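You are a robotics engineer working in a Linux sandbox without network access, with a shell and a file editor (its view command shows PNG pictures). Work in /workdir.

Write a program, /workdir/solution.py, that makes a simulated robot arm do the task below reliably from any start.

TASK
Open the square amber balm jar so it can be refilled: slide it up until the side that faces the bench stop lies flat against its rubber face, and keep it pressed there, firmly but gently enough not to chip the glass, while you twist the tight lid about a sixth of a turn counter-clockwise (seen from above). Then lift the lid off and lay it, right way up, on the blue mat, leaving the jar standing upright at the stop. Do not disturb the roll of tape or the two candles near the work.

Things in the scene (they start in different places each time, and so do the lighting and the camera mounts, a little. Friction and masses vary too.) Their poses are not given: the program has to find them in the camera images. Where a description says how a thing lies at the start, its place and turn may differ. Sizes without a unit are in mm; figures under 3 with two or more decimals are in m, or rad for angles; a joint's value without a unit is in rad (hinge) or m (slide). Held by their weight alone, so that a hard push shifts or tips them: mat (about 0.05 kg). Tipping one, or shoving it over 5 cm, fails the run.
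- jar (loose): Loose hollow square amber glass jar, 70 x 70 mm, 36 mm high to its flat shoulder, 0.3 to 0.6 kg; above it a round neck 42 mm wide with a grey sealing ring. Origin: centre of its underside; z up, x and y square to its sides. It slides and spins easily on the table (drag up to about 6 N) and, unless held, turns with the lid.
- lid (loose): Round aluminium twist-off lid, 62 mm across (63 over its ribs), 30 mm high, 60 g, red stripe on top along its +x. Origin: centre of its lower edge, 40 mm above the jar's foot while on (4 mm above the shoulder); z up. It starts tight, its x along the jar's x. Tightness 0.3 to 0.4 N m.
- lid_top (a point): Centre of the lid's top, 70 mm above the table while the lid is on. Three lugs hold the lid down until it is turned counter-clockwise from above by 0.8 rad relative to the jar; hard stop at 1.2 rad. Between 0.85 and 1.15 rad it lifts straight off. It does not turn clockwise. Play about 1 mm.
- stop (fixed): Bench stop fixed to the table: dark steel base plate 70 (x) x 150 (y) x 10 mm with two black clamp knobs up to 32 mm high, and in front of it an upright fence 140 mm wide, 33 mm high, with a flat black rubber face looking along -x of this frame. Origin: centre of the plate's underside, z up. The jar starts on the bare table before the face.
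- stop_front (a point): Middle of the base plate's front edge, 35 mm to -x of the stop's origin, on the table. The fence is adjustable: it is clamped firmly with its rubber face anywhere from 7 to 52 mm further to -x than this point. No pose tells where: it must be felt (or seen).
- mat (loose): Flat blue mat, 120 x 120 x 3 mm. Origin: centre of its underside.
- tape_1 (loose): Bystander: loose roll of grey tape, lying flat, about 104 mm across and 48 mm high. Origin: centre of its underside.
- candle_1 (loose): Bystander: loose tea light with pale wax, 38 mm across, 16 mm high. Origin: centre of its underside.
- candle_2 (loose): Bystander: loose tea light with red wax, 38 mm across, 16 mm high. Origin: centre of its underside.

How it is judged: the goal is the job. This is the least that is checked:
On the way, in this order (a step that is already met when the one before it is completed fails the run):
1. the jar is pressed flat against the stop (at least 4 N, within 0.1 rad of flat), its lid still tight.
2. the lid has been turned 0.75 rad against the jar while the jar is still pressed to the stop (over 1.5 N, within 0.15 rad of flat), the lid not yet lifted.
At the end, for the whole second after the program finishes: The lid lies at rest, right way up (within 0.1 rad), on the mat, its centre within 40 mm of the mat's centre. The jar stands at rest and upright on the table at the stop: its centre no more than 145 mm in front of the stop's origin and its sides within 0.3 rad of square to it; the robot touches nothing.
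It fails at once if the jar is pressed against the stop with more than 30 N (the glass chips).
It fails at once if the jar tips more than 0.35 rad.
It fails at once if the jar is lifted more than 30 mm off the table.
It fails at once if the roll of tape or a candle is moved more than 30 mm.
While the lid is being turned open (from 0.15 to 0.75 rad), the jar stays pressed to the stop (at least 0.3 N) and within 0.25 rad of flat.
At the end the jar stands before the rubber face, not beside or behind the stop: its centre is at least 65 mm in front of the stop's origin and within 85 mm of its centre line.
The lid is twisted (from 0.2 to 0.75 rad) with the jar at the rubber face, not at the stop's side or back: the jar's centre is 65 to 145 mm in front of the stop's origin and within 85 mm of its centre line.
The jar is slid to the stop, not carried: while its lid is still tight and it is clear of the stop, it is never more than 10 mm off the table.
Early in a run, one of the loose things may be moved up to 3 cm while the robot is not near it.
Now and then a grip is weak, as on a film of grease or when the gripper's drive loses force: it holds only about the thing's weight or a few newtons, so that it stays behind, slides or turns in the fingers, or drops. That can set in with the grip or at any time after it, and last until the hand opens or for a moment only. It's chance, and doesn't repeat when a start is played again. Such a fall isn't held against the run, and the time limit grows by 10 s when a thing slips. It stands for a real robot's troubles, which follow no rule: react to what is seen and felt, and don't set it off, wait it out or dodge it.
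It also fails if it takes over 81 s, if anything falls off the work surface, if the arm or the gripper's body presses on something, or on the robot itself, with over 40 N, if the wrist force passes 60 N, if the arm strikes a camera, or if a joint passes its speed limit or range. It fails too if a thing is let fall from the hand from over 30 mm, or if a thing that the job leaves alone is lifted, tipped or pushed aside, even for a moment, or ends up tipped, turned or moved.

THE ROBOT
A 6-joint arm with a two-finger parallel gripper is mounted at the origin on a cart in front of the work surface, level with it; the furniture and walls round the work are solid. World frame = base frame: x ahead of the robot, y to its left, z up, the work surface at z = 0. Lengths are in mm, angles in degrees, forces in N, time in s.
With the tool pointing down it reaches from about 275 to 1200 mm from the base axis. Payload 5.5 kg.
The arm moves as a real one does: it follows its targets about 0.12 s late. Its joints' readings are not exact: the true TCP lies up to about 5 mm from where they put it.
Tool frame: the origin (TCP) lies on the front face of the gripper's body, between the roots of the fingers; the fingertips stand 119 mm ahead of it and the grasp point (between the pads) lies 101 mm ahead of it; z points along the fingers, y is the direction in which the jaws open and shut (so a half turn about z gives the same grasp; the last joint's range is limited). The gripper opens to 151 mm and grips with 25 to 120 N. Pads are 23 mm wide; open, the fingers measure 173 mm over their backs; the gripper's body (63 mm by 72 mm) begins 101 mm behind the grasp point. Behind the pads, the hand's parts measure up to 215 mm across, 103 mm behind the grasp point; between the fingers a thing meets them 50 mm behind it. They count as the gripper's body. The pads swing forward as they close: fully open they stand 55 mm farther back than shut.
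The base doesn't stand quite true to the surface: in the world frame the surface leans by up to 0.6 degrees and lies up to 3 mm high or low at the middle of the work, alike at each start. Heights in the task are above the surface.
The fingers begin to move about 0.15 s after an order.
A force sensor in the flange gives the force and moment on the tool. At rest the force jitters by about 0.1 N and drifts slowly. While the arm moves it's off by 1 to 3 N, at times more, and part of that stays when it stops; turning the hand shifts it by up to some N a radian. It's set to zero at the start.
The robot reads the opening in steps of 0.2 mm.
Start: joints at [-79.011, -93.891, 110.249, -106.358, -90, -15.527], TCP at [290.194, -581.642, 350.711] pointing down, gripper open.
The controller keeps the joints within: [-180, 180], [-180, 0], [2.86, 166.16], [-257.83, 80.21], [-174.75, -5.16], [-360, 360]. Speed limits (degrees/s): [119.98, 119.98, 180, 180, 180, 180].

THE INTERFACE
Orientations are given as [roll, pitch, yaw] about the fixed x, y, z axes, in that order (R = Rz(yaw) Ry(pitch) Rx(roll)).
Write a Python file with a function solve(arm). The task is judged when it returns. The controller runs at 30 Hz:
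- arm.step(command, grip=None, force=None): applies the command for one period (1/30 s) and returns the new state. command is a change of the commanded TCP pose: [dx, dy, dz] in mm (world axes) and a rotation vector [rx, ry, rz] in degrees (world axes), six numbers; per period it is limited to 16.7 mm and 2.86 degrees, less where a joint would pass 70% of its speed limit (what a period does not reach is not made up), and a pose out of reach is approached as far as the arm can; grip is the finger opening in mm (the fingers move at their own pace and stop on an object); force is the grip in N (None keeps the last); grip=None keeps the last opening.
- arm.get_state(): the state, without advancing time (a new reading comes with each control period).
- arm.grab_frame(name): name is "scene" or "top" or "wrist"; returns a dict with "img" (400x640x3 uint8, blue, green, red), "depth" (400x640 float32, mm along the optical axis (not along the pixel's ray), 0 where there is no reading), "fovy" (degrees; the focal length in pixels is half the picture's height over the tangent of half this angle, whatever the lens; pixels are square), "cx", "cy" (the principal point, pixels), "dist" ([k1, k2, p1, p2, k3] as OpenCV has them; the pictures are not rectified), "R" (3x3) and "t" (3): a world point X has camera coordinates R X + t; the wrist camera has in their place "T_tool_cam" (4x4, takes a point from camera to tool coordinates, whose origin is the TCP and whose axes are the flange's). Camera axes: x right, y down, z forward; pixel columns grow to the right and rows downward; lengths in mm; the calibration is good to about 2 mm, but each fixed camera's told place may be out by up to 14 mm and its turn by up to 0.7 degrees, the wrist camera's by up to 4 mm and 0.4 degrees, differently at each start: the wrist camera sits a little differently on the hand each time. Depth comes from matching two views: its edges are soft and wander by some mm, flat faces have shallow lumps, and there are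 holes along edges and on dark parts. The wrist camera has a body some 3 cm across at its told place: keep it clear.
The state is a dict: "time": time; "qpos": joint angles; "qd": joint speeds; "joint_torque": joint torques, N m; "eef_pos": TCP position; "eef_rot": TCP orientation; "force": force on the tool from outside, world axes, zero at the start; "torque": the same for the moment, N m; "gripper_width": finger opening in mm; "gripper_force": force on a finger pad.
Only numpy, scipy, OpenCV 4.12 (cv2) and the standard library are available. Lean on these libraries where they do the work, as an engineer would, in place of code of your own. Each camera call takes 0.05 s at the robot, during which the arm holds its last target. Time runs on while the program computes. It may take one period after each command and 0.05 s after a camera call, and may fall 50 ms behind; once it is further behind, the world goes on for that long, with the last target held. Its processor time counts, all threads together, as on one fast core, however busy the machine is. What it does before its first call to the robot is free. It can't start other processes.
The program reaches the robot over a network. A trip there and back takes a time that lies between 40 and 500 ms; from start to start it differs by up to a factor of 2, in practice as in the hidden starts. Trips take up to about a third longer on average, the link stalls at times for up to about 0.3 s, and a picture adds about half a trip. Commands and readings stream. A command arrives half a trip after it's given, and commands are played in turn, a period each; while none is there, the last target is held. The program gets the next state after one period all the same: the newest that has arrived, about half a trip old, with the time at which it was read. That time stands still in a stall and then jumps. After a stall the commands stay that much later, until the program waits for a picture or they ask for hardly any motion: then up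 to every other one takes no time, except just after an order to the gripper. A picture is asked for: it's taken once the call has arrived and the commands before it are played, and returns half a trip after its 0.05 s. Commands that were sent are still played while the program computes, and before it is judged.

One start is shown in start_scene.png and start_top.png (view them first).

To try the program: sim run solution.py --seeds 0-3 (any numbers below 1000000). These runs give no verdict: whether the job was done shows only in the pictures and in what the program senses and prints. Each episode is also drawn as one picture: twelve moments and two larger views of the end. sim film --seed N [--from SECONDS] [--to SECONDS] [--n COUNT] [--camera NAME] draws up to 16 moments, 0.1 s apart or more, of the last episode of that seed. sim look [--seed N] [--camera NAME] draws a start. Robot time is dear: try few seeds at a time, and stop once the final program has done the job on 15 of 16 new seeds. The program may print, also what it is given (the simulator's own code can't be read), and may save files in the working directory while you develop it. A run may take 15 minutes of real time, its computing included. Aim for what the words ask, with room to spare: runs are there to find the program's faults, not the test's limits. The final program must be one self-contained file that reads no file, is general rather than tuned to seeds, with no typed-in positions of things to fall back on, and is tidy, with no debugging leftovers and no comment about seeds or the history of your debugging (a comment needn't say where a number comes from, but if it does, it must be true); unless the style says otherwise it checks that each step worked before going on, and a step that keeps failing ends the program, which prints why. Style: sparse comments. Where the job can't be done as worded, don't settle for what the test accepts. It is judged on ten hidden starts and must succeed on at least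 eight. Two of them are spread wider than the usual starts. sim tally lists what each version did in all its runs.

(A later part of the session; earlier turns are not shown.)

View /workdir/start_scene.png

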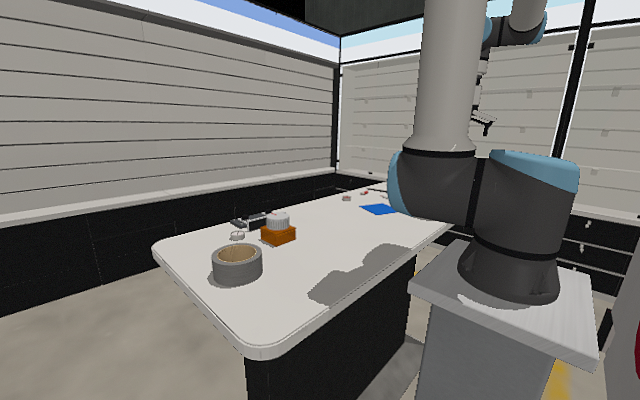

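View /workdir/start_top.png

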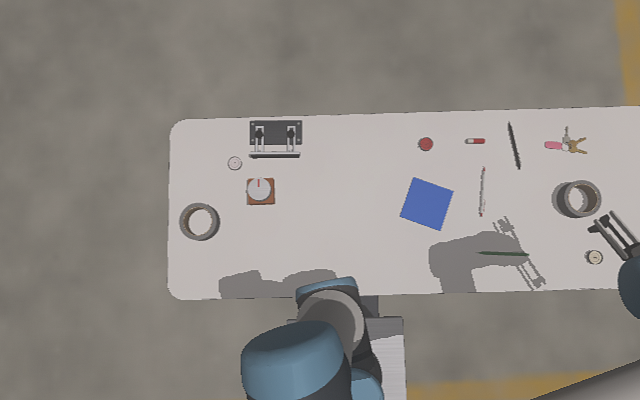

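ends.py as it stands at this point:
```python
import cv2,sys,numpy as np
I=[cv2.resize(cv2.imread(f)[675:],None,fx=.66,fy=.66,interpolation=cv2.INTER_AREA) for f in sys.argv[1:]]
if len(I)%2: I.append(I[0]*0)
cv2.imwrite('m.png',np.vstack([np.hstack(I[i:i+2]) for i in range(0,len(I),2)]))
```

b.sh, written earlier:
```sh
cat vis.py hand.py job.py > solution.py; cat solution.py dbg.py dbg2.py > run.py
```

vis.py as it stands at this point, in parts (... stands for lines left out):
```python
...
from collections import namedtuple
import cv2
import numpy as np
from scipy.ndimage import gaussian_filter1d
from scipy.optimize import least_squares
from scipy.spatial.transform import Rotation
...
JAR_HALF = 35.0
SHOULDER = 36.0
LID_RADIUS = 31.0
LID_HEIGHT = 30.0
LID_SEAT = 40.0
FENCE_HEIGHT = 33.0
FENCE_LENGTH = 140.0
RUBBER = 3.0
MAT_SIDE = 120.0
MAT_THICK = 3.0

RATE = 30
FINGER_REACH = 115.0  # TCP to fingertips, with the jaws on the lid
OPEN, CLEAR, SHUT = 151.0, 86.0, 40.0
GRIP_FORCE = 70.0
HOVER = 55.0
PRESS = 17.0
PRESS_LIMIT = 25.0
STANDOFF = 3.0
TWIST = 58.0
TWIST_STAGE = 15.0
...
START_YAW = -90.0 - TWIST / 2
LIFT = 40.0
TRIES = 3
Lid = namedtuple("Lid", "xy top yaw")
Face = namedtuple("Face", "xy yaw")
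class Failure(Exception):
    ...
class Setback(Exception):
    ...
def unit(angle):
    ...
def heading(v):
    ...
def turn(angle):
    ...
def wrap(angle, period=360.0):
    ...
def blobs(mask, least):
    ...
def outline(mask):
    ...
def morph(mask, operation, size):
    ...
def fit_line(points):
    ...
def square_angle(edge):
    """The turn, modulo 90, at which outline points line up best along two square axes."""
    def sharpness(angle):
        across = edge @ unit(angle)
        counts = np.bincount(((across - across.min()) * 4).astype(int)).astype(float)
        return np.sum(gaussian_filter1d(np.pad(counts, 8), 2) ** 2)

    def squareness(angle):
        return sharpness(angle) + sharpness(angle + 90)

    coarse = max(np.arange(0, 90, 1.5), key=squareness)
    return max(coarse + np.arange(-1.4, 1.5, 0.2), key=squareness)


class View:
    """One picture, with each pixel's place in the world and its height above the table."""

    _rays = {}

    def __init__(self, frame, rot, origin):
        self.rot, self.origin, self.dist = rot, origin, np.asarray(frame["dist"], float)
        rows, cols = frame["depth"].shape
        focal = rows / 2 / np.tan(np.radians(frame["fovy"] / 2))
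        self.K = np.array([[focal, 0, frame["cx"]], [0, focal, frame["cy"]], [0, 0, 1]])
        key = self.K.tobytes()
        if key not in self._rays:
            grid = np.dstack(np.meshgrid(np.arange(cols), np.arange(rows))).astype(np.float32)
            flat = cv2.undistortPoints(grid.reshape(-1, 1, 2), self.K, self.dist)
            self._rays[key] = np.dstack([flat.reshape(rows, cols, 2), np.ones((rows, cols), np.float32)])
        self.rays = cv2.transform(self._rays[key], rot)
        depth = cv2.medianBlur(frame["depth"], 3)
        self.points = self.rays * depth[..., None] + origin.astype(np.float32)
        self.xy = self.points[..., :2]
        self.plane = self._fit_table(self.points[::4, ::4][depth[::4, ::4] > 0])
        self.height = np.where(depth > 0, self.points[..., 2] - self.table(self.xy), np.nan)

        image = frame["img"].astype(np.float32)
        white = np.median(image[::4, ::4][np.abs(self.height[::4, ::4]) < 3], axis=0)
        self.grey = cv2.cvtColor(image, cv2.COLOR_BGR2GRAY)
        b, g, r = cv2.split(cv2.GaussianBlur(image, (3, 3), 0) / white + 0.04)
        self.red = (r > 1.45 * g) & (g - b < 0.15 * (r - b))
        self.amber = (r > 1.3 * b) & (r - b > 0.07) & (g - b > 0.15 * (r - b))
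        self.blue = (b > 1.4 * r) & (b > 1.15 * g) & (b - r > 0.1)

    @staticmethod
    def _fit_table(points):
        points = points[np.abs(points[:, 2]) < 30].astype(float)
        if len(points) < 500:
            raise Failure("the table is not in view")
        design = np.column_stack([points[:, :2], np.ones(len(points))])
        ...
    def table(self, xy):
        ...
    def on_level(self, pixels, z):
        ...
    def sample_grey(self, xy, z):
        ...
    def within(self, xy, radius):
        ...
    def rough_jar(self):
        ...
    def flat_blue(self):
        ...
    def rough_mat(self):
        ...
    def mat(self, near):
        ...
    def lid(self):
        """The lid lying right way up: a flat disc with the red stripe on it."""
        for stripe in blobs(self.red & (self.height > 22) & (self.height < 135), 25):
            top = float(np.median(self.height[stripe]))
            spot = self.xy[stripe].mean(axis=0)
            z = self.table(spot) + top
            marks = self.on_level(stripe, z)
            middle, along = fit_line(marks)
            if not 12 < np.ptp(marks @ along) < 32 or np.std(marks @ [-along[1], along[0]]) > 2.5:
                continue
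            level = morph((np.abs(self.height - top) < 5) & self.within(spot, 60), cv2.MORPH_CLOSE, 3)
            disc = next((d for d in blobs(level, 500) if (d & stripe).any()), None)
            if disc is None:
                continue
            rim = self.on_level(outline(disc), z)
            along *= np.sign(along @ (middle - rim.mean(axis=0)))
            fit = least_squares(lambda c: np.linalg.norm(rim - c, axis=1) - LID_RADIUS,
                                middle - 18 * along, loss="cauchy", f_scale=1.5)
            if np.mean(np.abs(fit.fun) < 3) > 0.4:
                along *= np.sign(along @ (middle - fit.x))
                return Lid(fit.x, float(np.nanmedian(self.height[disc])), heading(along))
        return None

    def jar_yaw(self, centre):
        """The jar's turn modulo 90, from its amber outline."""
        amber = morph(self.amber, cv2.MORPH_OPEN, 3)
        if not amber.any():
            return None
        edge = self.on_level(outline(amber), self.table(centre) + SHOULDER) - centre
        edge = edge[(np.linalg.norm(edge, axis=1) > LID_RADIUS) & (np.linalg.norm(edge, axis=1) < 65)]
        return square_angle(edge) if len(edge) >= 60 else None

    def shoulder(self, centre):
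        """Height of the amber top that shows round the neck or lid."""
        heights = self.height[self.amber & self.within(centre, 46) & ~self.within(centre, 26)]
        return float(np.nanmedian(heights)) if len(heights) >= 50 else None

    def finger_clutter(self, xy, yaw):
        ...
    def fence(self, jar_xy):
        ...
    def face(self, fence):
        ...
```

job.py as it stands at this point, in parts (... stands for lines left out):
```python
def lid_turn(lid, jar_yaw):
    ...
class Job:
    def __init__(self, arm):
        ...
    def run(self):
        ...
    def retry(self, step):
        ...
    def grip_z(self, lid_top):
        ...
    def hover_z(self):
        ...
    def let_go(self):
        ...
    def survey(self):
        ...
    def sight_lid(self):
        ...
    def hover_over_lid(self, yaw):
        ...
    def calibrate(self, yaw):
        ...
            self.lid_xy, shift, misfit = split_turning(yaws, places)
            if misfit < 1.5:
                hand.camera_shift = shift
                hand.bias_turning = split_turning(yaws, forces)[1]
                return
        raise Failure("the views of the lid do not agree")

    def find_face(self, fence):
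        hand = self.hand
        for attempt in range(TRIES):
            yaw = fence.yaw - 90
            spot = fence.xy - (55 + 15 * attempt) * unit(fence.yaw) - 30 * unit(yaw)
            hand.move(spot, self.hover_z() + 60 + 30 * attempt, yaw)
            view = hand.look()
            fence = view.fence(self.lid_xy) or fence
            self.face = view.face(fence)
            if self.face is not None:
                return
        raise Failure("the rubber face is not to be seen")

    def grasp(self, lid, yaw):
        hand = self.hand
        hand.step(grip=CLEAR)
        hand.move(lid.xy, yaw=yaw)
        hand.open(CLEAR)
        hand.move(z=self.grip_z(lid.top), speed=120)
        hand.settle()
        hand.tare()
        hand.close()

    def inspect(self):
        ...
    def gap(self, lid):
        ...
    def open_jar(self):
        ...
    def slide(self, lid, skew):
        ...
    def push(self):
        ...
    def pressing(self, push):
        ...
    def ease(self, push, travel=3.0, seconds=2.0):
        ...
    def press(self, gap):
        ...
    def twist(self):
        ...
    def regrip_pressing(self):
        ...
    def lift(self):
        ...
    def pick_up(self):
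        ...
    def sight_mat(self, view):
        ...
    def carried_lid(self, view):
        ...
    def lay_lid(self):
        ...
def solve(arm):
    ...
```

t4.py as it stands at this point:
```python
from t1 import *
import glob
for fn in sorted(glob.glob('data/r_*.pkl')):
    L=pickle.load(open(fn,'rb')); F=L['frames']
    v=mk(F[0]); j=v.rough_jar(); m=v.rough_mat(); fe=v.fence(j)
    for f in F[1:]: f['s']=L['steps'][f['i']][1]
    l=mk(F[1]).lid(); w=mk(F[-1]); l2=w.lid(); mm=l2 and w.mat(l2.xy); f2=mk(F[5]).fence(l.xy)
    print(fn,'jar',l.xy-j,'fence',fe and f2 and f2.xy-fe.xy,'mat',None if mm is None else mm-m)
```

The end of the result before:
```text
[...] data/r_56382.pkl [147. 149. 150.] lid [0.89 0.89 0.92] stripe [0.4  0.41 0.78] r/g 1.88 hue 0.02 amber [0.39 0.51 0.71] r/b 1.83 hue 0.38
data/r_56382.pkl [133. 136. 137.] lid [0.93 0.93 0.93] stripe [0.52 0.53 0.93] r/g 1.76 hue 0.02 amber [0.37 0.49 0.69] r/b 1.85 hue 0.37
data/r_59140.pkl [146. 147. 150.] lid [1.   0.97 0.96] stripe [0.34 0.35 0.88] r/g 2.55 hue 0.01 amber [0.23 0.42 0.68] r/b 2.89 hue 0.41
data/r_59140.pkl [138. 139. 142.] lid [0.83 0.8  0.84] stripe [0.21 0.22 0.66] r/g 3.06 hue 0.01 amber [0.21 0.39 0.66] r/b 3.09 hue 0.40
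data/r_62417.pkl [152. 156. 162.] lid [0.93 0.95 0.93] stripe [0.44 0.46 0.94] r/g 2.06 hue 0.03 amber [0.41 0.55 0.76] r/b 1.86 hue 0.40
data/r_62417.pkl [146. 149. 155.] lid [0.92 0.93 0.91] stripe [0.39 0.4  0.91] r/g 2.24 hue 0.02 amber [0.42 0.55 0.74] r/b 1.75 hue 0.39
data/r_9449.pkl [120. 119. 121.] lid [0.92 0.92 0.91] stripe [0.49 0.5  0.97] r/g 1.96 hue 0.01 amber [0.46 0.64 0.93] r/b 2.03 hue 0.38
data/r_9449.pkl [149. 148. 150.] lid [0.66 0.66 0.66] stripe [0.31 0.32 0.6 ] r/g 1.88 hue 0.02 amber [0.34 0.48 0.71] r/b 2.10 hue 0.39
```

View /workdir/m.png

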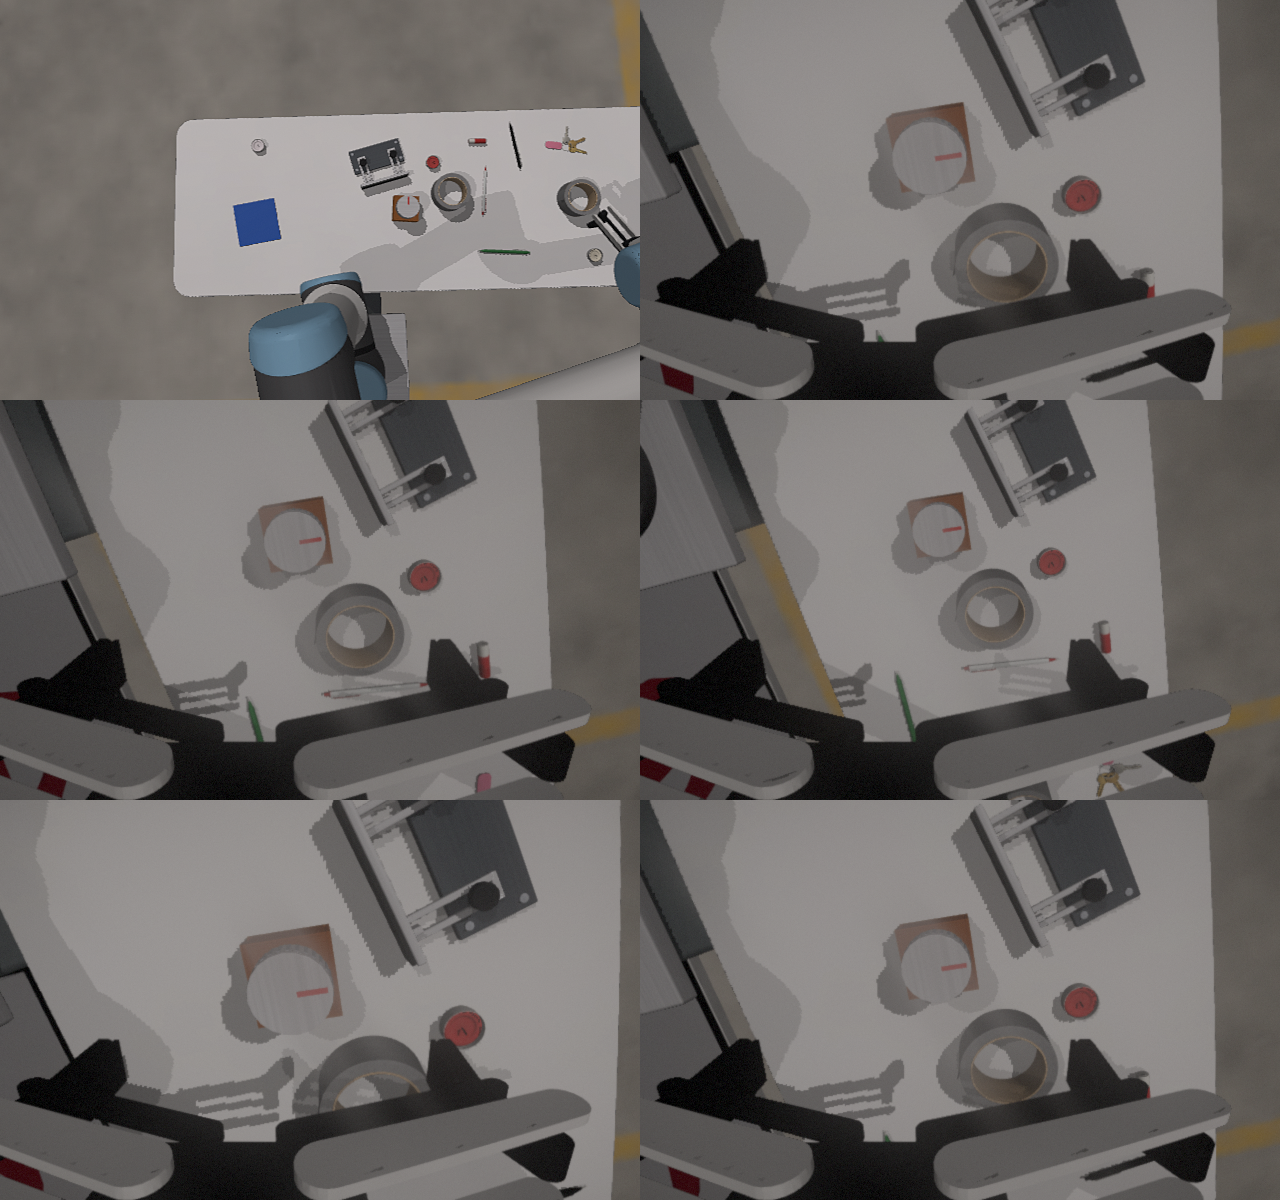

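```bash
cd /workdir; cp vis.py vis_old.py; python3 - <<'E'
s=open('vis.py').read()
i=s.index("        self.red = (r"); j=s.index("    @staticmethod")
s=s[:i]+'''        # Glare and a hazy lens wash colours out, so these masks are lenient; edges are then
        # taken at a share of the thing's own colour strength.
        self.redness, self.warmth = np.log(r / g), np.log(r / b)
        self.red = (self.redness > 0.09) & (r - g > 0.05) & (g - b < 0.2 * (r - b))
        self.amber = (self.warmth > 0.08) & (r - b > 0.05) & (g - b > 0.1 * (r - b))
        self.blue = (b > 1.2 * r) & (b > 1.08 * g) & (b - r > 0.09)

'''+s[j:]
s=s.replace('''            top = float(np.median(self.height[stripe]))
''','''            stripe &= self.redness > 0.4 * np.percentile(self.redness[stripe], 80)
            top = float(np.median(self.height[stripe]))
''')
s=s.replace('''        amber = morph(self.amber, cv2.MORPH_OPEN, 3)
        if not amber.any():
''','''        top = self.amber & (np.abs(self.height - SHOULDER) < 6) & self.within(centre, 50)
        if np.count_nonzero(top) < 50:
            return None
        amber = morph(self.amber & (self.warmth > min(0.45 * np.median(self.warmth[top]), 0.26)), cv2.MORPH_OPEN, 3)
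        if not amber.any():
''')
s=s.replace('''        heights = self.height[self.amber & self.within(centre, 46) & ~self.within(centre, 26)]
''','''        heights = self.height[self.amber & self.within(centre, 46) & ~self.within(centre, LID_RADIUS + 3)]
''')
s=s.replace("RUBBER = 3.0\n","FENCE_THICK = 11.0\nRUBBER = 3.0\n")
open('vis.py','w').write(s)
s=open('job.py').read()
i=s.index("    def find_face"); j=s.index("    def grasp")
s=s[:i]+'''    def find_face(self, fence):
        hand = self.hand
        for attempt in range(TRIES):
            yaw = fence.yaw - 90
            spot = fence.xy - (55 + 25 * attempt) * unit(fence.yaw) - 30 * unit(yaw)
            hand.move(spot, self.hover_z() + 60 + 20 * attempt, yaw)
            view = hand.look()
            by_depth = view.fence(self.lid_xy)
            if by_depth is not None:
                fence = by_depth
                self.face = Face(fence.xy - FENCE_THICK / 2 * unit(fence.yaw), fence.yaw)
            by_colour = view.face(fence)
            if by_colour is not None:
                self.face = by_colour
                return
        if self.face is None:
            raise Failure("the rubber face is not to be seen")

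'''+s[j:]
open('job.py','w').write(s)
E
cat > t6.py <<'E'
import vis,vis_old,pickle,glob,numpy as np,cv2
from scipy.spatial.transform import Rotation
np.set_printoptions(precision=1,suppress=True,legacy='1.25')
def mk(M,f):
    if 'R' in f: return M.View(f,f['R'].T,-f['R'].T@f['t'])
    R=Rotation.from_euler('xyz',f['s']['eef_rot'],degrees=True).as_matrix();T=f['T_tool_cam']
    return M.View(f,R@T[:3,:3],R@T[:3,3]+f['s']['eef_pos'])
rng=np.random.default_rng(0)
def haze(f,a):
    g=dict(f); y,x=np.mgrid[:400,:640]; w=(a*np.exp(-((x-rng.uniform(200,360))**2+(y-rng.uniform(130,260))**2)/2/130**2))[...,None]
    im=f['img'].astype('float32'); im=im*(1-w)+w*(0.3*cv2.GaussianBlur(im,(0,0),8)+0.7*np.array([115,115,118.]))
    g['img']=np.clip(im+rng.normal(0,1.3,im.shape),0,255).astype('uint8'); return g
def meas(v,i,near):
    if i==0: return dict(rj=v.rough_jar(),rm=v.rough_mat())
    l=v.lid(); d={}
    d['lid']=l and l.xy; d['lyaw']=l and l.yaw; d['jyaw']=l and v.jar_yaw(l.xy); d['sh']=l and v.shoulder(l.xy)
    if i==5 and l: fe=v.fence(l.xy); fa=fe and v.face(fe); d['face']=fa and fa.xy; d['fyaw']=fa and fa.yaw; d['depthface']=fa and (fe.xy-fa.xy)@vis.unit(fa.yaw)
    if near is not None: d['mat']=v.mat(near)
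    return d
E={}; df=[]
for fn in sorted(glob.glob('data/r_*.pkl')):
    L=pickle.load(open(fn,'rb')); F=L['frames']
    for f in F[1:]: f['s']=L['steps'][f['i']][1]
    for i,f in enumerate(F):
        near=F[-1]['s']['eef_pos'][:2] if i in(len(F)-1,len(F)-3) and len(F)>15 else None
        n=meas(mk(vis,f),i,near)
        if n.get('depthface'): df.append(n['depthface'])
        if '54641' in fn: print(n); continue
        for tag,m in (('old',meas(mk(vis_old,f),i,near)),('haze.5',meas(mk(vis,haze(f,.5)),i,near)),('haze.75',meas(mk(vis,haze(f,.75)),i,near))):
            for k in n:
                if n[k] is None and m.get(k) is None: continue
                if n[k] is None or m.get(k) is None: e=np.inf if n[k] is not None else -1
                else: e=np.linalg.norm(vis.wrap(np.array(n[k])-m[k],90 if k=='jyaw' else 3600))
                E.setdefault((tag,k),[]).append(e)
                if tag=='old' and (e>1.5 or e<0): print(fn,i,k,n[k],m.get(k))
for k,e in sorted(E.items()):
    e=np.array(e); ok=e[np.isfinite(e)]; print(k,len(e),'missing',np.isinf(e).sum(),'p95 %.2f max %.2f'%(np.percentile(ok,95),ok.max()))
print(np.array(df))
E
python3 t6.py
```

```text
data/r_12624.pkl 1 sh 34.229584032120236 35.841461575987864
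data/r_12624.pkl 7 sh 33.90508583047049 35.628858721987775
data/r_12624.pkl 8 sh 34.16204885828187 35.781665070630915
data/r_12624.pkl 11 sh 34.170560675368094 35.711484118485906
data/r_12624.pkl 12 sh 33.95795650520998 35.70119342567368
data/r_12624.pkl 13 sh 34.012812126004334 35.65202235082837
data/r_12624.pkl 14 sh 34.10464816907593 35.79252670887625
data/r_12624.pkl 18 mat [523.7 369.7] [523.7 367.5]
data/r_20049.pkl 13 sh 34.12637146185291 35.77131528673297
data/r_20049.pkl 14 sh 34.15456724072246 35.903605979109344
data/r_20049.pkl 23 mat [349.9 384.2] [348.1 383.3]
data/r_20049.pkl 25 mat [349.1 384.3] [347.4 383.2]
data/r_20453.pkl 7 sh 33.09489208596887 35.65904245005657
data/r_20453.pkl 8 sh 33.662773339566996 35.67683269553073
data/r_20453.pkl 9 sh 34.28584678492511 35.78587679073439
data/r_20453.pkl 10 sh 33.75661121310952 35.79119900046397
data/r_20453.pkl 12 sh 33.62958257625883 35.74475439168525
data/r_20453.pkl 13 sh 33.76794912061137 35.66333127735192
data/r_20453.pkl 14 sh 33.8596761448318 35.7819367786977
data/r_20453.pkl 15 sh 34.312182206579116 35.855813663181394
data/r_23978.pkl 1 sh 293.3330993510351 36.02487982522614
data/r_23978.pkl 2 sh 245.25204618131855 36.06405063651936
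data/r_23978.pkl 4 sh 243.42449605495636 35.95219533547544
data/r_23978.pkl 6 sh 48.18677297180328 36.03823028264016
data/r_23978.pkl 7 sh 143.94465954644147 35.99216495188475
data/r_23978.pkl 8 sh 154.592000108567 36.07671664780456
data/r_23978.pkl 9 sh 155.72575530661163 36.16506564009457
data/r_23978.pkl 10 sh 155.51124541782022 36.11509236333816
data/r_23978.pkl 11 sh 147.37805326881818 36.22276957049849
data/r_23978.pkl 12 sh 149.38326241921533 36.07499970056867
data/r_23978.pkl 13 sh 149.87576596459581 35.98623738663383
data/r_23978.pkl 14 sh 163.33341586292858 36.1071695531364
data/r_23978.pkl 15 sh 192.46380111826386 36.07538499394349
data/r_23978.pkl 16 sh 209.94901611551367 None
data/r_23978.pkl 17 sh 160.43659211576005 None
data/r_23978.pkl 18 sh 232.72203803321804 None
data/r_23978.pkl 18 mat [514.2 363.4] [512.5 364.1]
data/r_28452.pkl 6 sh 33.55630514488826 35.46714387639801
data/r_28452.pkl 7 sh 33.62647421271367 35.547697563448345
data/r_28452.pkl 8 sh 34.00227432068466 35.566527572748
data/r_28452.pkl 10 sh 33.63100676709797 35.66806399519743
data/r_28452.pkl 11 sh 33.41701174755364 35.7588057564643
data/r_48818.pkl 3 sh 34.08038077040553 35.708445445440255
data/r_48818.pkl 6 sh 33.94890544773088 35.66230758379462
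data/r_48818.pkl 7 sh 33.7837161433971 35.841978041149105
data/r_48818.pkl 8 sh 34.37668767520756 35.921891974847895
data/r_48818.pkl 12 sh 34.170289707312364 35.88197040385359
data/r_48818.pkl 13 sh 34.14549517637306 35.79104606076488
data/r_52878.pkl 13 sh 34.32421018218643 36.051525026330324
{'rj': array([ 439.8, -189.5]), 'rm': array([409.1, 234.2])}
{'lid': array([ 438.8, -175.2]), 'lyaw': -4.282521144200599, 'jyaw': 85.5, 'sh': 35.5345400894208}
{'lid': array([ 438.5, -175.8]), 'lyaw': -3.8902206173151983, 'jyaw': 85.5, 'sh': 34.864245686405596}
{'lid': array([ 438.7, -175.9]), 'lyaw': -4.539892145707257, 'jyaw': 85.3, 'sh': 34.7377234568217}
{'lid': array([ 438.4, -173.9]), 'lyaw': -4.458833935806661, 'jyaw': 85.7, 'sh': 34.96609930144315}
{'lid': array([ 438.9, -175.3]), 'lyaw': -4.772154048264478, 'jyaw': 85.7, 'sh': 35.11491438836179, 'face': array([ 516.5, -122.2]), 'fyaw': 14.899768511678149, 'depthface': 4.775311062645416}
{'lid': array([ 436.5, -173.6]), 'lyaw': -3.9508300157670035, 'jyaw': 85.3, 'sh': 33.97316588399831}
{'lid': array([ 442.3, -172.2]), 'lyaw': -4.528888773665313, 'jyaw': 85.5, 'sh': 34.646356271952456}
data/r_56382.pkl 7 sh 34.06016304738107 35.770448999477054
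data/r_56382.pkl 8 sh 33.97792701763636 35.82051835374969
data/r_56382.pkl 11 sh 33.73781418446164 35.9071087661876
data/r_56382.pkl 12 sh 33.907632053004974 35.858120741705505
data/r_56382.pkl 13 sh 33.315927953739674 35.72736601122152
data/r_56382.pkl 16 sh None 172.892466901264
data/r_56382.pkl 18 mat [ 459.8 -249.9] [ 459.  -248.2]
data/r_59140.pkl 1 sh 33.75863397199265 35.992310129289066
data/r_59140.pkl 9 sh 34.2682698818455 35.87401847964974
data/r_59140.pkl 13 sh 34.74845857735115 36.36183263925854
data/r_59140.pkl 14 sh 34.215192753155186 36.31774874176959
data/r_59140.pkl 15 sh 33.70681897719492 36.28825131226982
data/r_59140.pkl 16 sh 33.74177326935771 36.31507796222671
data/r_62417.pkl 4 sh 32.240395408242065 35.23534798072092
data/r_62417.pkl 6 sh 32.745718571632544 35.5628049052781
data/r_62417.pkl 7 sh 33.484492593219585 35.57849487383839
data/r_62417.pkl 11 sh 33.83070934951693 35.50194421044857
data/r_9449.pkl 2 sh 33.8718534249889 35.39076187265643
data/r_9449.pkl 7 sh 33.266719816564745 35.44578291896855
data/r_9449.pkl 11 sh 34.09051858856485 35.64154222733746
data/r_9449.pkl 12 sh 33.975058239678134 35.68207172903125
data/r_9449.pkl 13 sh 33.62171771799652 35.38776191749591
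('haze.5', 'depthface') 11 missing 0 p95 0.19 max 0.19
('haze.5', 'face') 11 missing 0 p95 0.19 max 0.19
('haze.5', 'fyaw') 11 missing 0 p95 0.13 max 0.14
('haze.5', 'jyaw') 181 missing 0 p95 0.40 max 0.70
('haze.5', 'lid') 215 missing 0 p95 0.03 max 0.14
('haze.5', 'lyaw') 215 missing 0 p95 0.82 max 3.51
('haze.5', 'mat') 20 missing 0 p95 1.64 max 1.69
('haze.5', 'rj') 12 missing 0 p95 0.00 max 0.00
('haze.5', 'rm') 12 missing 0 p95 0.29 max 0.34
('haze.5', 'sh') 184 missing 0 p95 29.78 max 255.96
('haze.75', 'depthface') 11 missing 0 p95 0.31 max 0.34
('haze.75', 'face') 11 missing 0 p95 0.31 max 0.34
('haze.75', 'fyaw') 11 missing 0 p95 0.22 max 0.28
('haze.75', 'jyaw') 181 missing 0 p95 0.60 max 2.00
('haze.75', 'lid') 215 missing 0 p95 0.03 max 0.15
('haze.75', 'lyaw') 215 missing 0 p95 0.84 max 1.46
('haze.75', 'mat') 20 missing 0 p95 2.23 max 2.26
('haze.75', 'rj') 12 missing 0 p95 0.00 max 0.00
('haze.75', 'rm') 12 missing 0 p95 1.22 max 1.36
('haze.75', 'sh') 184 missing 0 p95 68.18 max 250.72
('old', 'depthface') 11 missing 0 p95 0.00 max 0.00
('old', 'face') 11 missing 0 p95 0.00 max 0.00
('old', 'fyaw') 11 missing 0 p95 0.00 max 0.00
('old', 'jyaw') 181 missing 0 p95 0.20 max 0.40
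('old', 'lid') 215 missing 0 p95 0.03 max 0.10
('old', 'lyaw') 215 missing 0 p95 0.74 max 1.26
('old', 'mat') 20 missing 0 p95 2.08 max 2.23
('old', 'rj') 12 missing 0 p95 0.00 max 0.00
('old', 'rm') 12 missing 0 p95 1.03 max 1.32
('old', 'sh') 185 missing 3 p95 113.20 max 257.31
[4.8 5.3 5.2 4.7 5.  4.9 5.2 4.7 4.8 4.4 5.3 4.8]
```

```bash
cd /workdir; python3 - <<'E'
s=open('vis.py').read()
s=s.replace('''        heights = self.height[self.amber & self.within(centre, 46) & ~self.within(centre, LID_RADIUS + 3)]
        return float(np.nanmedian(heights))''','''        ring = self.within(centre, 46) & ~self.within(centre, LID_RADIUS + 2)
        heights = self.height[self.amber & ring & (np.abs(self.height - SHOULDER - 7) < 12)]
        return float(np.median(heights))''').replace("FENCE_THICK = 11.0","FENCE_THICK = 10.0")
s=s.replace('''Height of the amber top that shows round the neck or lid.''','''Height of the amber top round the lid, for a jar on or just off the table.''')
open('vis.py','w').write(s)
E
cat > t7.py <<'E'
exec(open('t6.py').read().split("def meas")[0])
src=open('vis.py').read()
import types
def variant(a,b):
    m=types.ModuleType('x'); assert a in src; exec(src.replace(a,b),m.__dict__); return m
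V={'cur':vis,'.55':variant("> 0.4 * np.perc","> 0.55 * np.perc"),'.25':variant("> 0.4 * np.perc","> 0.25 * np.perc")}
R={}
for fn in sorted(glob.glob('data/r_*.pkl')):
    L=pickle.load(open(fn,'rb')); F=L['frames']
    for f in F[1:]: f['s']=L['steps'][f['i']][1]
    G=[f for f in F[1:] if f['s']['gripper_force']>40]
    if len(G)<5 or fn[7:12] in('32178','20049'): continue
    for hz in (0,.5,.75):
        H=[haze(f,hz) if hz else f for f in G]
        for k,M in V.items():
            a=np.array([mk(M,f).lid().yaw-f['s']['eef_rot'][2] for f in H]); R.setdefault((hz,k),[]).extend(a-np.median(a))
for k,a in R.items(): print(k,'%.2f %.2f'%(np.std(a),np.abs(a).max()))
E
python3 t7.py; python3 t6.py | grep "sh'" | tail -4
```

```text
(0, 'cur') 0.28 0.93
(0, '.55') 0.29 0.85
(0, '.25') 0.28 1.11
(0.5, 'cur') 0.28 1.12
(0.5, '.55') 0.28 0.77
(0.5, '.25') 0.26 0.88
(0.75, 'cur') 0.31 1.15
(0.75, '.55') 0.33 1.11
(0.75, '.25') 0.34 1.11
{'lid': array([ 442.3, -172.2]), 'lyaw': -4.528888773665313, 'jyaw': 85.5, 'sh': 36.03361211746545}
('haze.5', 'sh') 181 missing 0 p95 0.01 max 0.12
('haze.75', 'sh') 181 missing 0 p95 0.03 max 0.16
('old', 'sh') 182 missing 0 p95 0.16 max 0.21
```

```bash
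cd /workdir; sh b.sh; sim run run.py --seeds 301; sim run solution.py --seeds 400-403
```

```text
seed 301: ran (40.48 s, 0.05 s of it while the program computed)
  peaks (forces smoothed over 0.04 s; joint_speed as a share of its limit): {'wrist_N': 19.06, 'joint_speed': 0.41}
  printed:
      8.4 calib [-1.2  1. ] [-0.4 -2.2]
      15.5 insp off [ 0.6 -0. ] gap 2.4 turned 1.0 skew 0.6 push 1.6 Fz 1.3 w 59.5
      18.4 insp off [-0.4 -0.5] gap -0.2 turned 1.3 skew 1.1 push 15.0 Fz 9.1 w 59.5
      20.1 insp off [-0.7 -0.2] gap -0.2 turned 15.8 skew 0.6 push 16.5 Fz 7.9 w 59.5
      21.7 insp off [-0.8 -0. ] gap -0.2 turned 29.7 skew -0.4 push 16.9 Fz 7.4 w 59.5
      23.3 insp off [-0.9 -0. ] gap -0.1 turned 45.8 skew -0.4 push 17.1 Fz 7.1 w 59.5
      24.8 insp off [-1.1 -0.1] gap 0.1 turned 58.2 skew -0.2 push 17.0 Fz 6.4 w 59.5
      27.0 insp off [-0.   0.3] gap 1.1 turned 57.3 skew -0.2 push 1.8 Fz -1.4 w 59.2
      mat [-12.   -4.1]
      mat [ 0.4 -0.5]
      39.1 laid: off mat [-0.7 -0.1]
    done: the jar stands open at the stop and its lid lies on the mat
    /workdir/data/r_54641.pkl
seed 301 drawn, picture: /workdir/pics/film_17_301.png
1 run
seed 400: ran (46.91 s)
  peaks (forces smoothed over 0.04 s; joint_speed as a share of its limit): {'wrist_N': 18.66, 'joint_speed': 0.4}
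  printed:
    13.7 s: the grip went weak
    done: the jar stands open at the stop and its lid lies on the mat
seed 401: ran (40.49 s)
  peaks (forces smoothed over 0.04 s; joint_speed as a share of its limit): {'wrist_N': 18.66, 'joint_speed': 0.41}
  printed:
    done: the jar stands open at the stop and its lid lies on the mat
seed 402: ran (40.23 s)
  peaks (forces smoothed over 0.04 s; joint_speed as a share of its limit): {'wrist_N': 18.87, 'joint_speed': 0.42}
  printed:
    done: the jar stands open at the stop and its lid lies on the mat
seed 403: ran (41.47 s)
  peaks (forces smoothed over 0.04 s; joint_speed as a share of its limit): {'wrist_N': 20.2, 'joint_speed': 0.41}
  printed:
    done: the jar stands open at the stop and its lid lies on the mat
seed 400 drawn, picture: /workdir/pics/film_21_400.png
seed 401 drawn, picture: /workdir/pics/film_21_401.png
seed 402 drawn, picture: /workdir/pics/film_21_402.png
seed 403 drawn, picture: /workdir/pics/film_21_403.png
4 run
```

```bash
cd /workdir; sim run solution.py --seeds 404-407 | grep -v drawn; python3 ends.py pics/film_*_40[0-7].png
```

View /workdir/m.png

```text
seed 404: ran (41.48 s)
  peaks (forces smoothed over 0.04 s; joint_speed as a share of its limit): {'wrist_N': 18.6, 'joint_speed': 0.41}
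  printed:
    done: the jar stands open at the stop and its lid lies on the mat
seed 405: ran (40.44 s)
  peaks (forces smoothed over 0.04 s; joint_speed as a share of its limit): {'wrist_N': 18.66, 'joint_speed': 0.41}
  printed:
    done: the jar stands open at the stop and its lid lies on the mat
seed 406: ran (41.39 s)
  peaks (forces smoothed over 0.04 s; joint_speed as a share of its limit): {'wrist_N': 18.94, 'joint_speed': 0.43}
  printed:
    done: the jar stands open at the stop and its lid lies on the mat
seed 407: ran (42.61 s)
  peaks (forces smoothed over 0.04 s; joint_speed as a share of its limit): {'wrist_N': 19.53, 'joint_speed': 0.41}
  printed:
    done: the jar stands open at the stop and its lid lies on the mat
4 run
```

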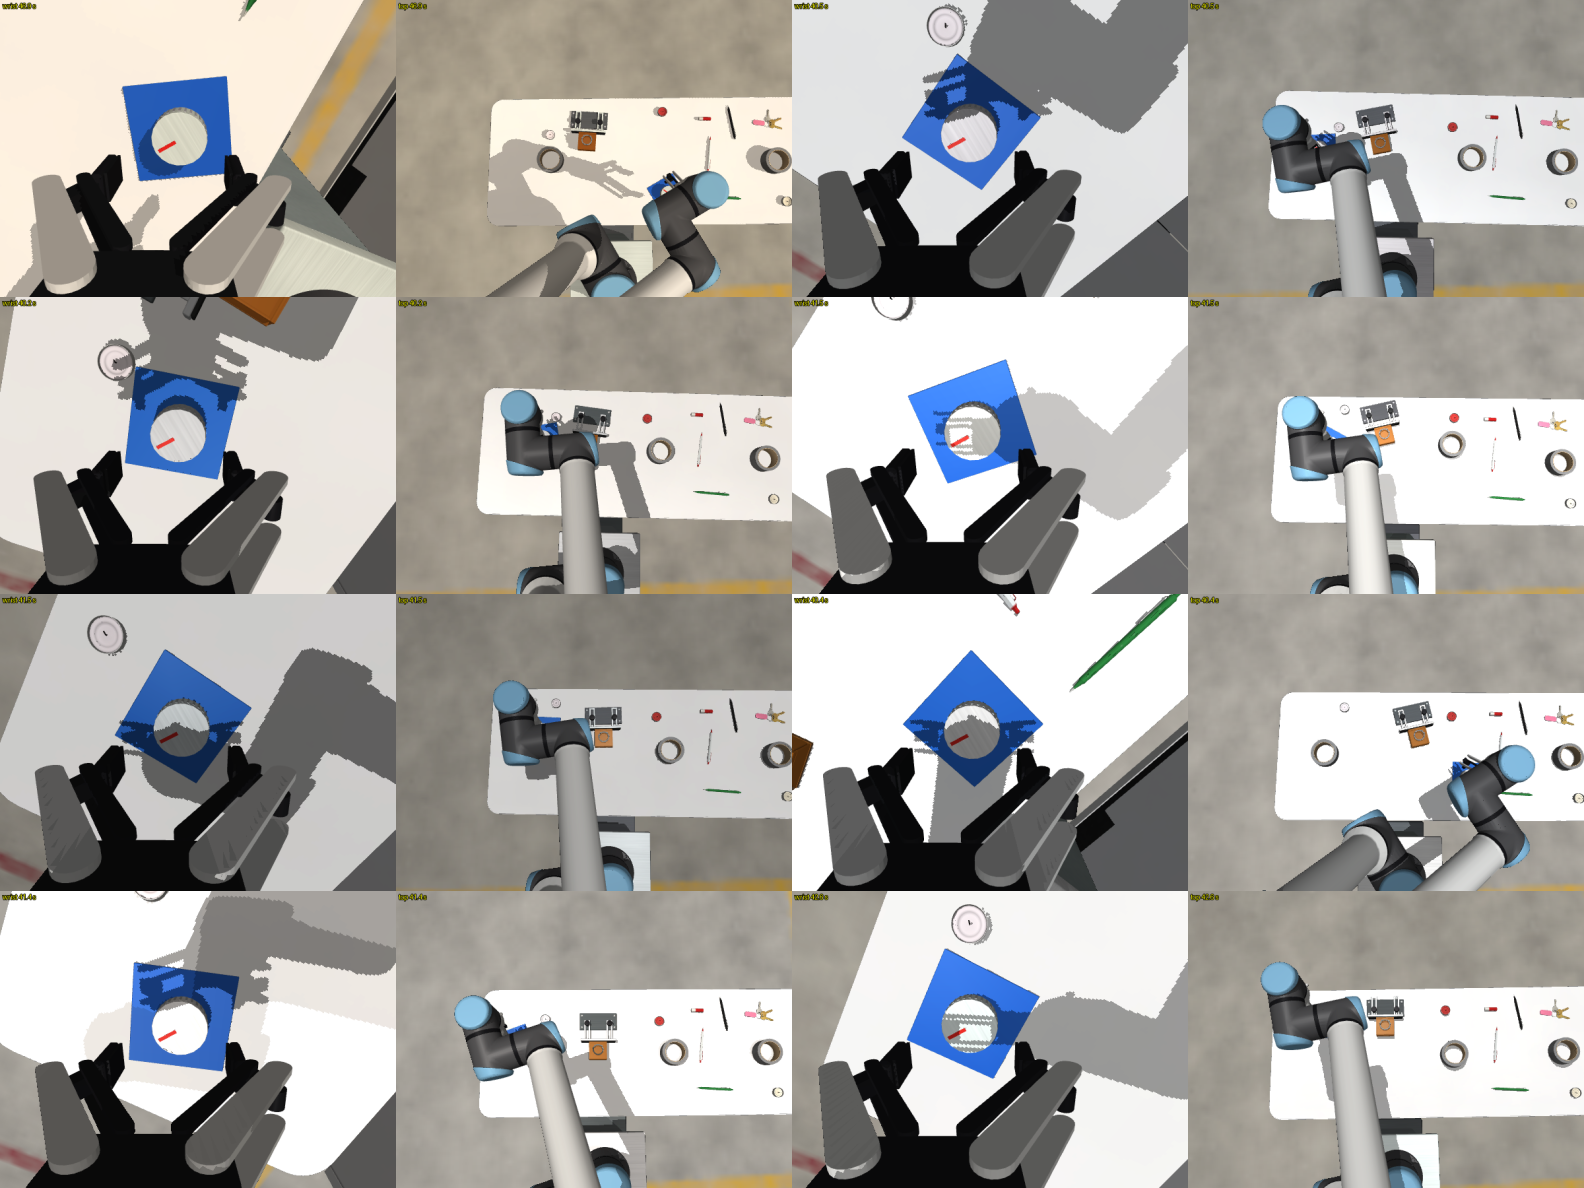

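```bash
cd /workdir; sim run solution.py --seeds 408-411 | grep -v drawn
```

```text
seed 408: ran (42.15 s)
  peaks (forces smoothed over 0.04 s; joint_speed as a share of its limit): {'wrist_N': 18.47, 'joint_speed': 0.44}
  printed:
    done: the jar stands open at the stop and its lid lies on the mat
seed 409: ran (41.76 s)
  peaks (forces smoothed over 0.04 s; joint_speed as a share of its limit): {'wrist_N': 18.98, 'joint_speed': 0.41}
  printed:
    done: the jar stands open at the stop and its lid lies on the mat
seed 410: ran (42.39 s)
  peaks (forces smoothed over 0.04 s; joint_speed as a share of its limit): {'wrist_N': 18.74, 'joint_speed': 0.49}
  printed:
    done: the jar stands open at the stop and its lid lies on the mat
seed 411: ran (40.65 s)
  peaks (forces smoothed over 0.04 s; joint_speed as a share of its limit): {'wrist_N': 18.54, 'joint_speed': 0.41}
  printed:
    done: the jar stands open at the stop and its lid lies on the mat
4 run
```

```bash
cd /workdir; sim run solution.py --seeds 412-415 | grep -v drawn; python3 ends.py pics/film_*_40[89].png pics/film_*_41[0-5].png; sim tally; sed -n 360,475p solution.py
```

View /workdir/m.png

```text
seed 412: ran (46.3 s)
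  peaks (forces smoothed over 0.04 s; joint_speed as a share of its limit): {'wrist_N': 18.72, 'joint_speed': 0.45}
  printed:
    13.8 s: the grip went weak
    done: the jar stands open at the stop and its lid lies on the mat
seed 413: ran (40.23 s)
  peaks (forces smoothed over 0.04 s; joint_speed as a share of its limit): {'wrist_N': 18.84, 'joint_speed': 0.4}
  printed:
    done: the jar stands open at the stop and its lid lies on the mat
seed 414: ran (41.5 s)
  peaks (forces smoothed over 0.04 s; joint_speed as a share of its limit): {'wrist_N': 19.02, 'joint_speed': 0.4}
  printed:
    done: the jar stands open at the stop and its lid lies on the mat
seed 415: ran (40.3 s)
  peaks (forces smoothed over 0.04 s; joint_speed as a share of its limit): {'wrist_N': 18.64, 'joint_speed': 0.41}
  printed:
    done: the jar stands open at the stop and its lid lies on the mat
4 run
version 1, probe.py: 1 runs, on seeds 0; peak wrist force 0 N, highest fall 0 mm, largest shift of a thing to be left alone 0 mm
version 2, probe.py: 2 runs, on seeds 0-1; peak wrist force 2 N, highest fall 0 mm, largest shift of a thing to be left alone 0 mm
version 3, run.py: 1 runs, on seeds 1; peak wrist force 28 N, highest fall 0 mm, largest shift of a thing to be left alone 0 mm
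version 4, run.py: 2 runs, on seeds 106,117; peak wrist force 18 N, highest fall 0 mm, largest shift of a thing to be left alone 0 mm
version 5, f1.py: 1 runs, on seeds 118; peak wrist force 28 N, highest fall 0 mm, largest shift of a thing to be left alone 0 mm
version 6, f2.py: 1 runs, on seeds 109; peak wrist force 21 N, highest fall 57 mm, largest shift of a thing to be left alone 0 mm
version 7, run.py: 4 runs, on seeds 200-203; peak wrist force 19 N, highest fall 0 mm, largest shift of a thing to be left alone 0 mm
version 8, run.py: 4 runs, on seeds 300-303; peak wrist force 19 N, highest fall 0 mm, largest shift of a thing to be left alone 0 mm
version 9, run.py: 1 runs, on seeds 301; peak wrist force 19 N, highest fall 0 mm, largest shift of a thing to be left alone 0 mm
version 10, solution.py as it stands: 16 runs, on seeds 400-415; peak wrist force 20 N, highest fall 0 mm, largest shift of a thing to be left alone 0 mm
        raise Failure("the gripper does not open")

    def close(self):
        self.step(grip=SHUT, force=GRIP_FORCE)
        widths = []
        for _ in range(2 * RATE):
            self.step()
            widths.append(self.state["gripper_width"])
            if len(widths) > 6 and widths[-1] < 2 * LID_RADIUS + 3 and np.ptp(widths[-6:]) < 0.3:
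                break
        self.held_width = widths[-1]
        if abs(self.held_width - 2 * LID_RADIUS) > 7:
            raise Setback(f"the jaws closed to {self.held_width:.0f} mm, not on the lid")
        if not self.holding():
            raise Setback("the grip is weak")

    def holding(self):
        firm = self.state["gripper_force"] > GRIP_FORCE / 3
        return firm and abs(self.state["gripper_width"] - self.held_width) < 1.5

    def empty(self):
        return self.state["gripper_width"] < 2 * LID_RADIUS - 9

    def touch_down(self, lowest):
        """Creep down until something is felt, or to the lowest height."""
        self.settle()
        self.tare()
        while self.force()[2] < 2 and self.pos[2] > lowest:
            self.step((0, 0, -3.0 / RATE))

    def look(self):
        self.settle()
        frame = self.arm.grab_frame("wrist")
        self.step()
        tool = Rotation.from_euler("xyz", self.state["eef_rot"], degrees=True).as_matrix()
        mount = np.asarray(frame["T_tool_cam"])
        origin = self.state["eef_pos"] + tool @ mount[:3, 3] - [*(turn(self.yaw) @ self.camera_shift), 0]
        return View(frame, tool @ mount[:3, :3], origin)

    def look_from_top(self):
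        frame = self.arm.grab_frame("top")
        rot = np.asarray(frame["R"]).T
        return View(frame, rot, -rot @ frame["t"])


def split_turning(yaws, values):
    """Fit values = fixed + turn(yaw) @ turning; also gives the largest misfit."""
    design = np.vstack([np.hstack([np.eye(2), turn(yaw)]) for yaw in yaws])
    solution = np.linalg.lstsq(design, np.ravel(values), rcond=None)[0]
    return solution[:2], solution[2:], np.abs(design @ solution - np.ravel(values)).max()


def lid_turn(lid, jar_yaw):
    return wrap(lid.yaw - jar_yaw - 35, 90) + 35


class Job:
    def __init__(self, arm):
        self.hand = Hand(arm)
        self.face = None
        self.mat_xy = None
        self.lid_xy = None
        self.table_z = 0.0
        self.lid_freed = False

    def run(self):
        fence = self.survey()
        self.calibrate(fence.yaw + START_YAW)
        self.find_face(fence)
        self.retry(self.open_jar)
        self.retry(self.lay_lid)

    def retry(self, step):
        for _ in range(TRIES + 1):
            try:
                return step()
            except Setback as setback:
                print(f"{self.hand.state['time']:.1f} s: {setback}")
                reason = setback
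                self.let_go()
        raise Failure(f"{step.__name__} keeps failing: {reason}")

    def grip_z(self, lid_top):
        """TCP height at which the pads cover most of a lid whose top is this high."""
        cover = 24.0 if lid_top > LID_SEAT else 21.0
        return self.table_z + lid_top - cover + FINGER_REACH

    def hover_z(self):
        return self.grip_z(LID_SEAT + LID_HEIGHT) + HOVER

    def let_go(self):
        self.hand.open(CLEAR)
        self.hand.move(z=max(self.hand.pos[2], self.hover_z()), speed=150)

    def survey(self):
        """Rough places of the jar, the mat and the fence."""
        hand = self.hand
        for _ in range(TRIES):
            view = hand.look_from_top()
            self.lid_xy, self.mat_xy = view.rough_jar(), view.rough_mat()
            if self.lid_xy is not None and self.mat_xy is not None:
                break
        else:
            raise Failure("the top camera does not show both the jar and the mat")
        fence = view.fence(self.lid_xy)
        for side in (-90, 90, 0):
            if fence is None:
                hand.move(self.lid_xy, self.hover_z() + 130, heading(self.lid_xy) + side)
                fence = hand.look().fence(self.lid_xy)
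        if fence is None:
            raise Failure("the bench stop is not to be seen")
        return fence

    def sight_lid(self):
        """Find the lid with the empty hand, widening the view if it does not show."""
        hand = self.hand
```

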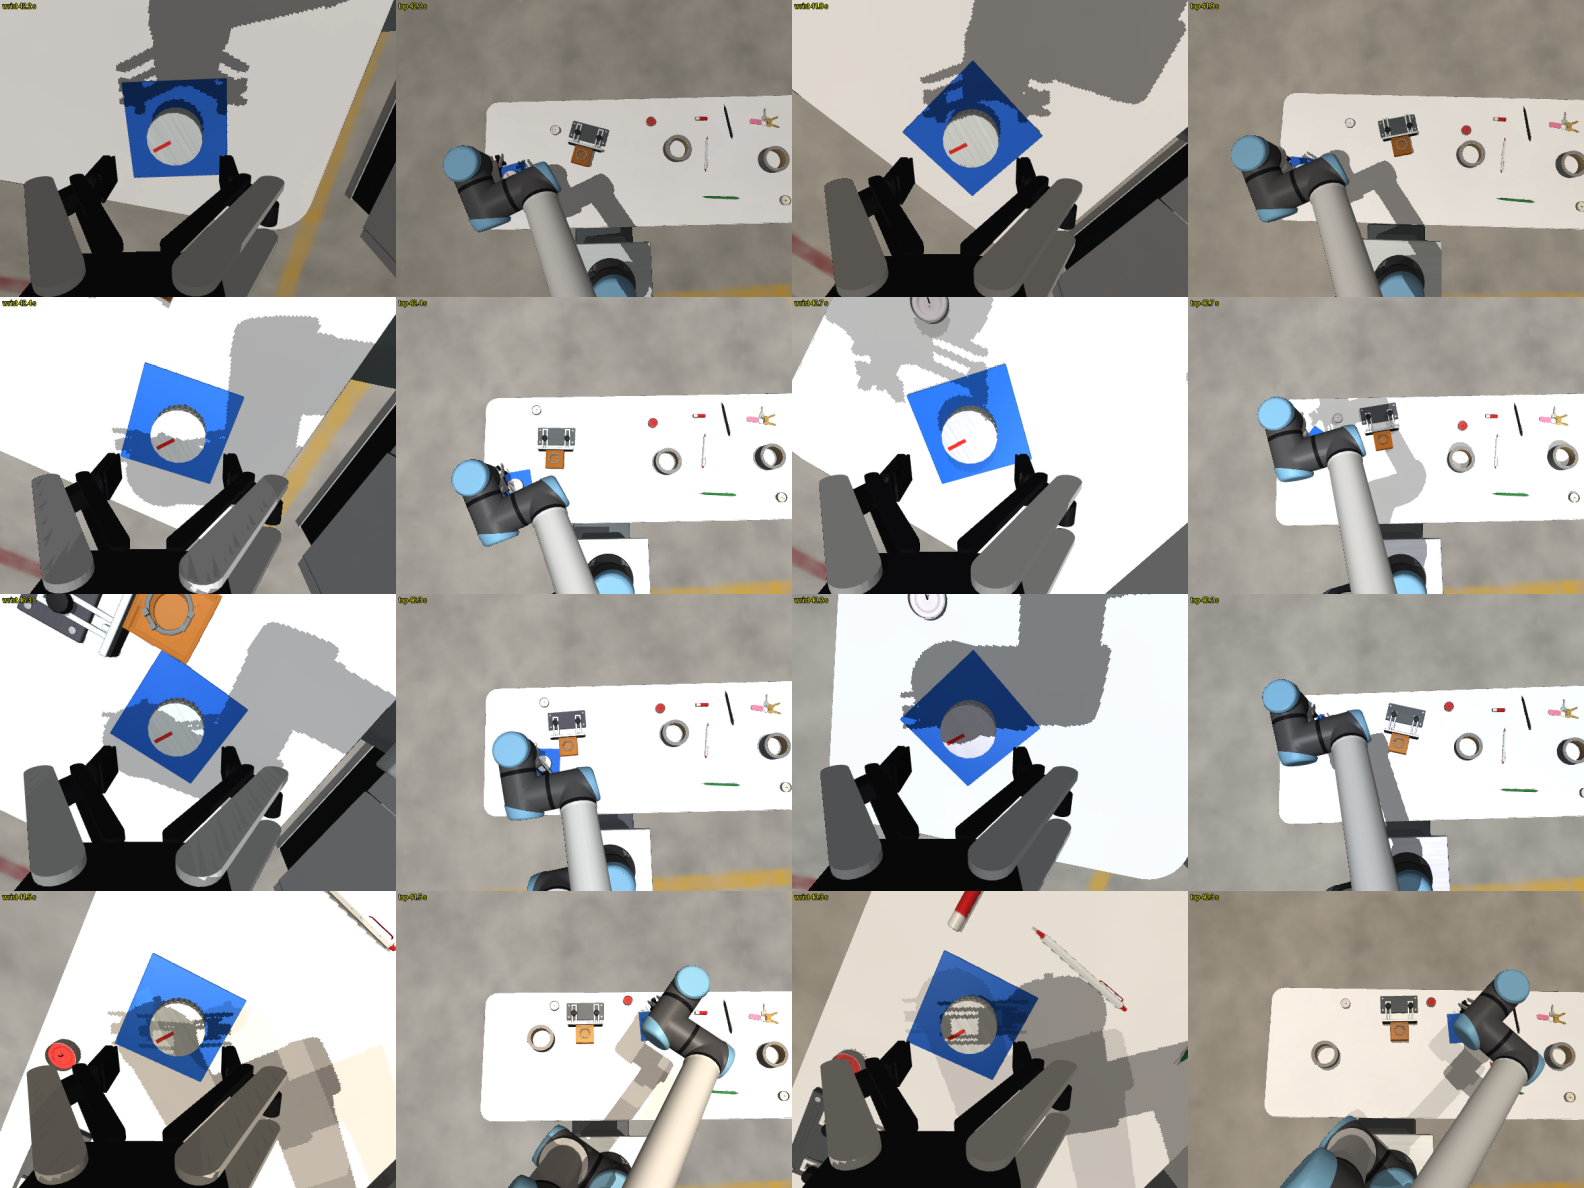

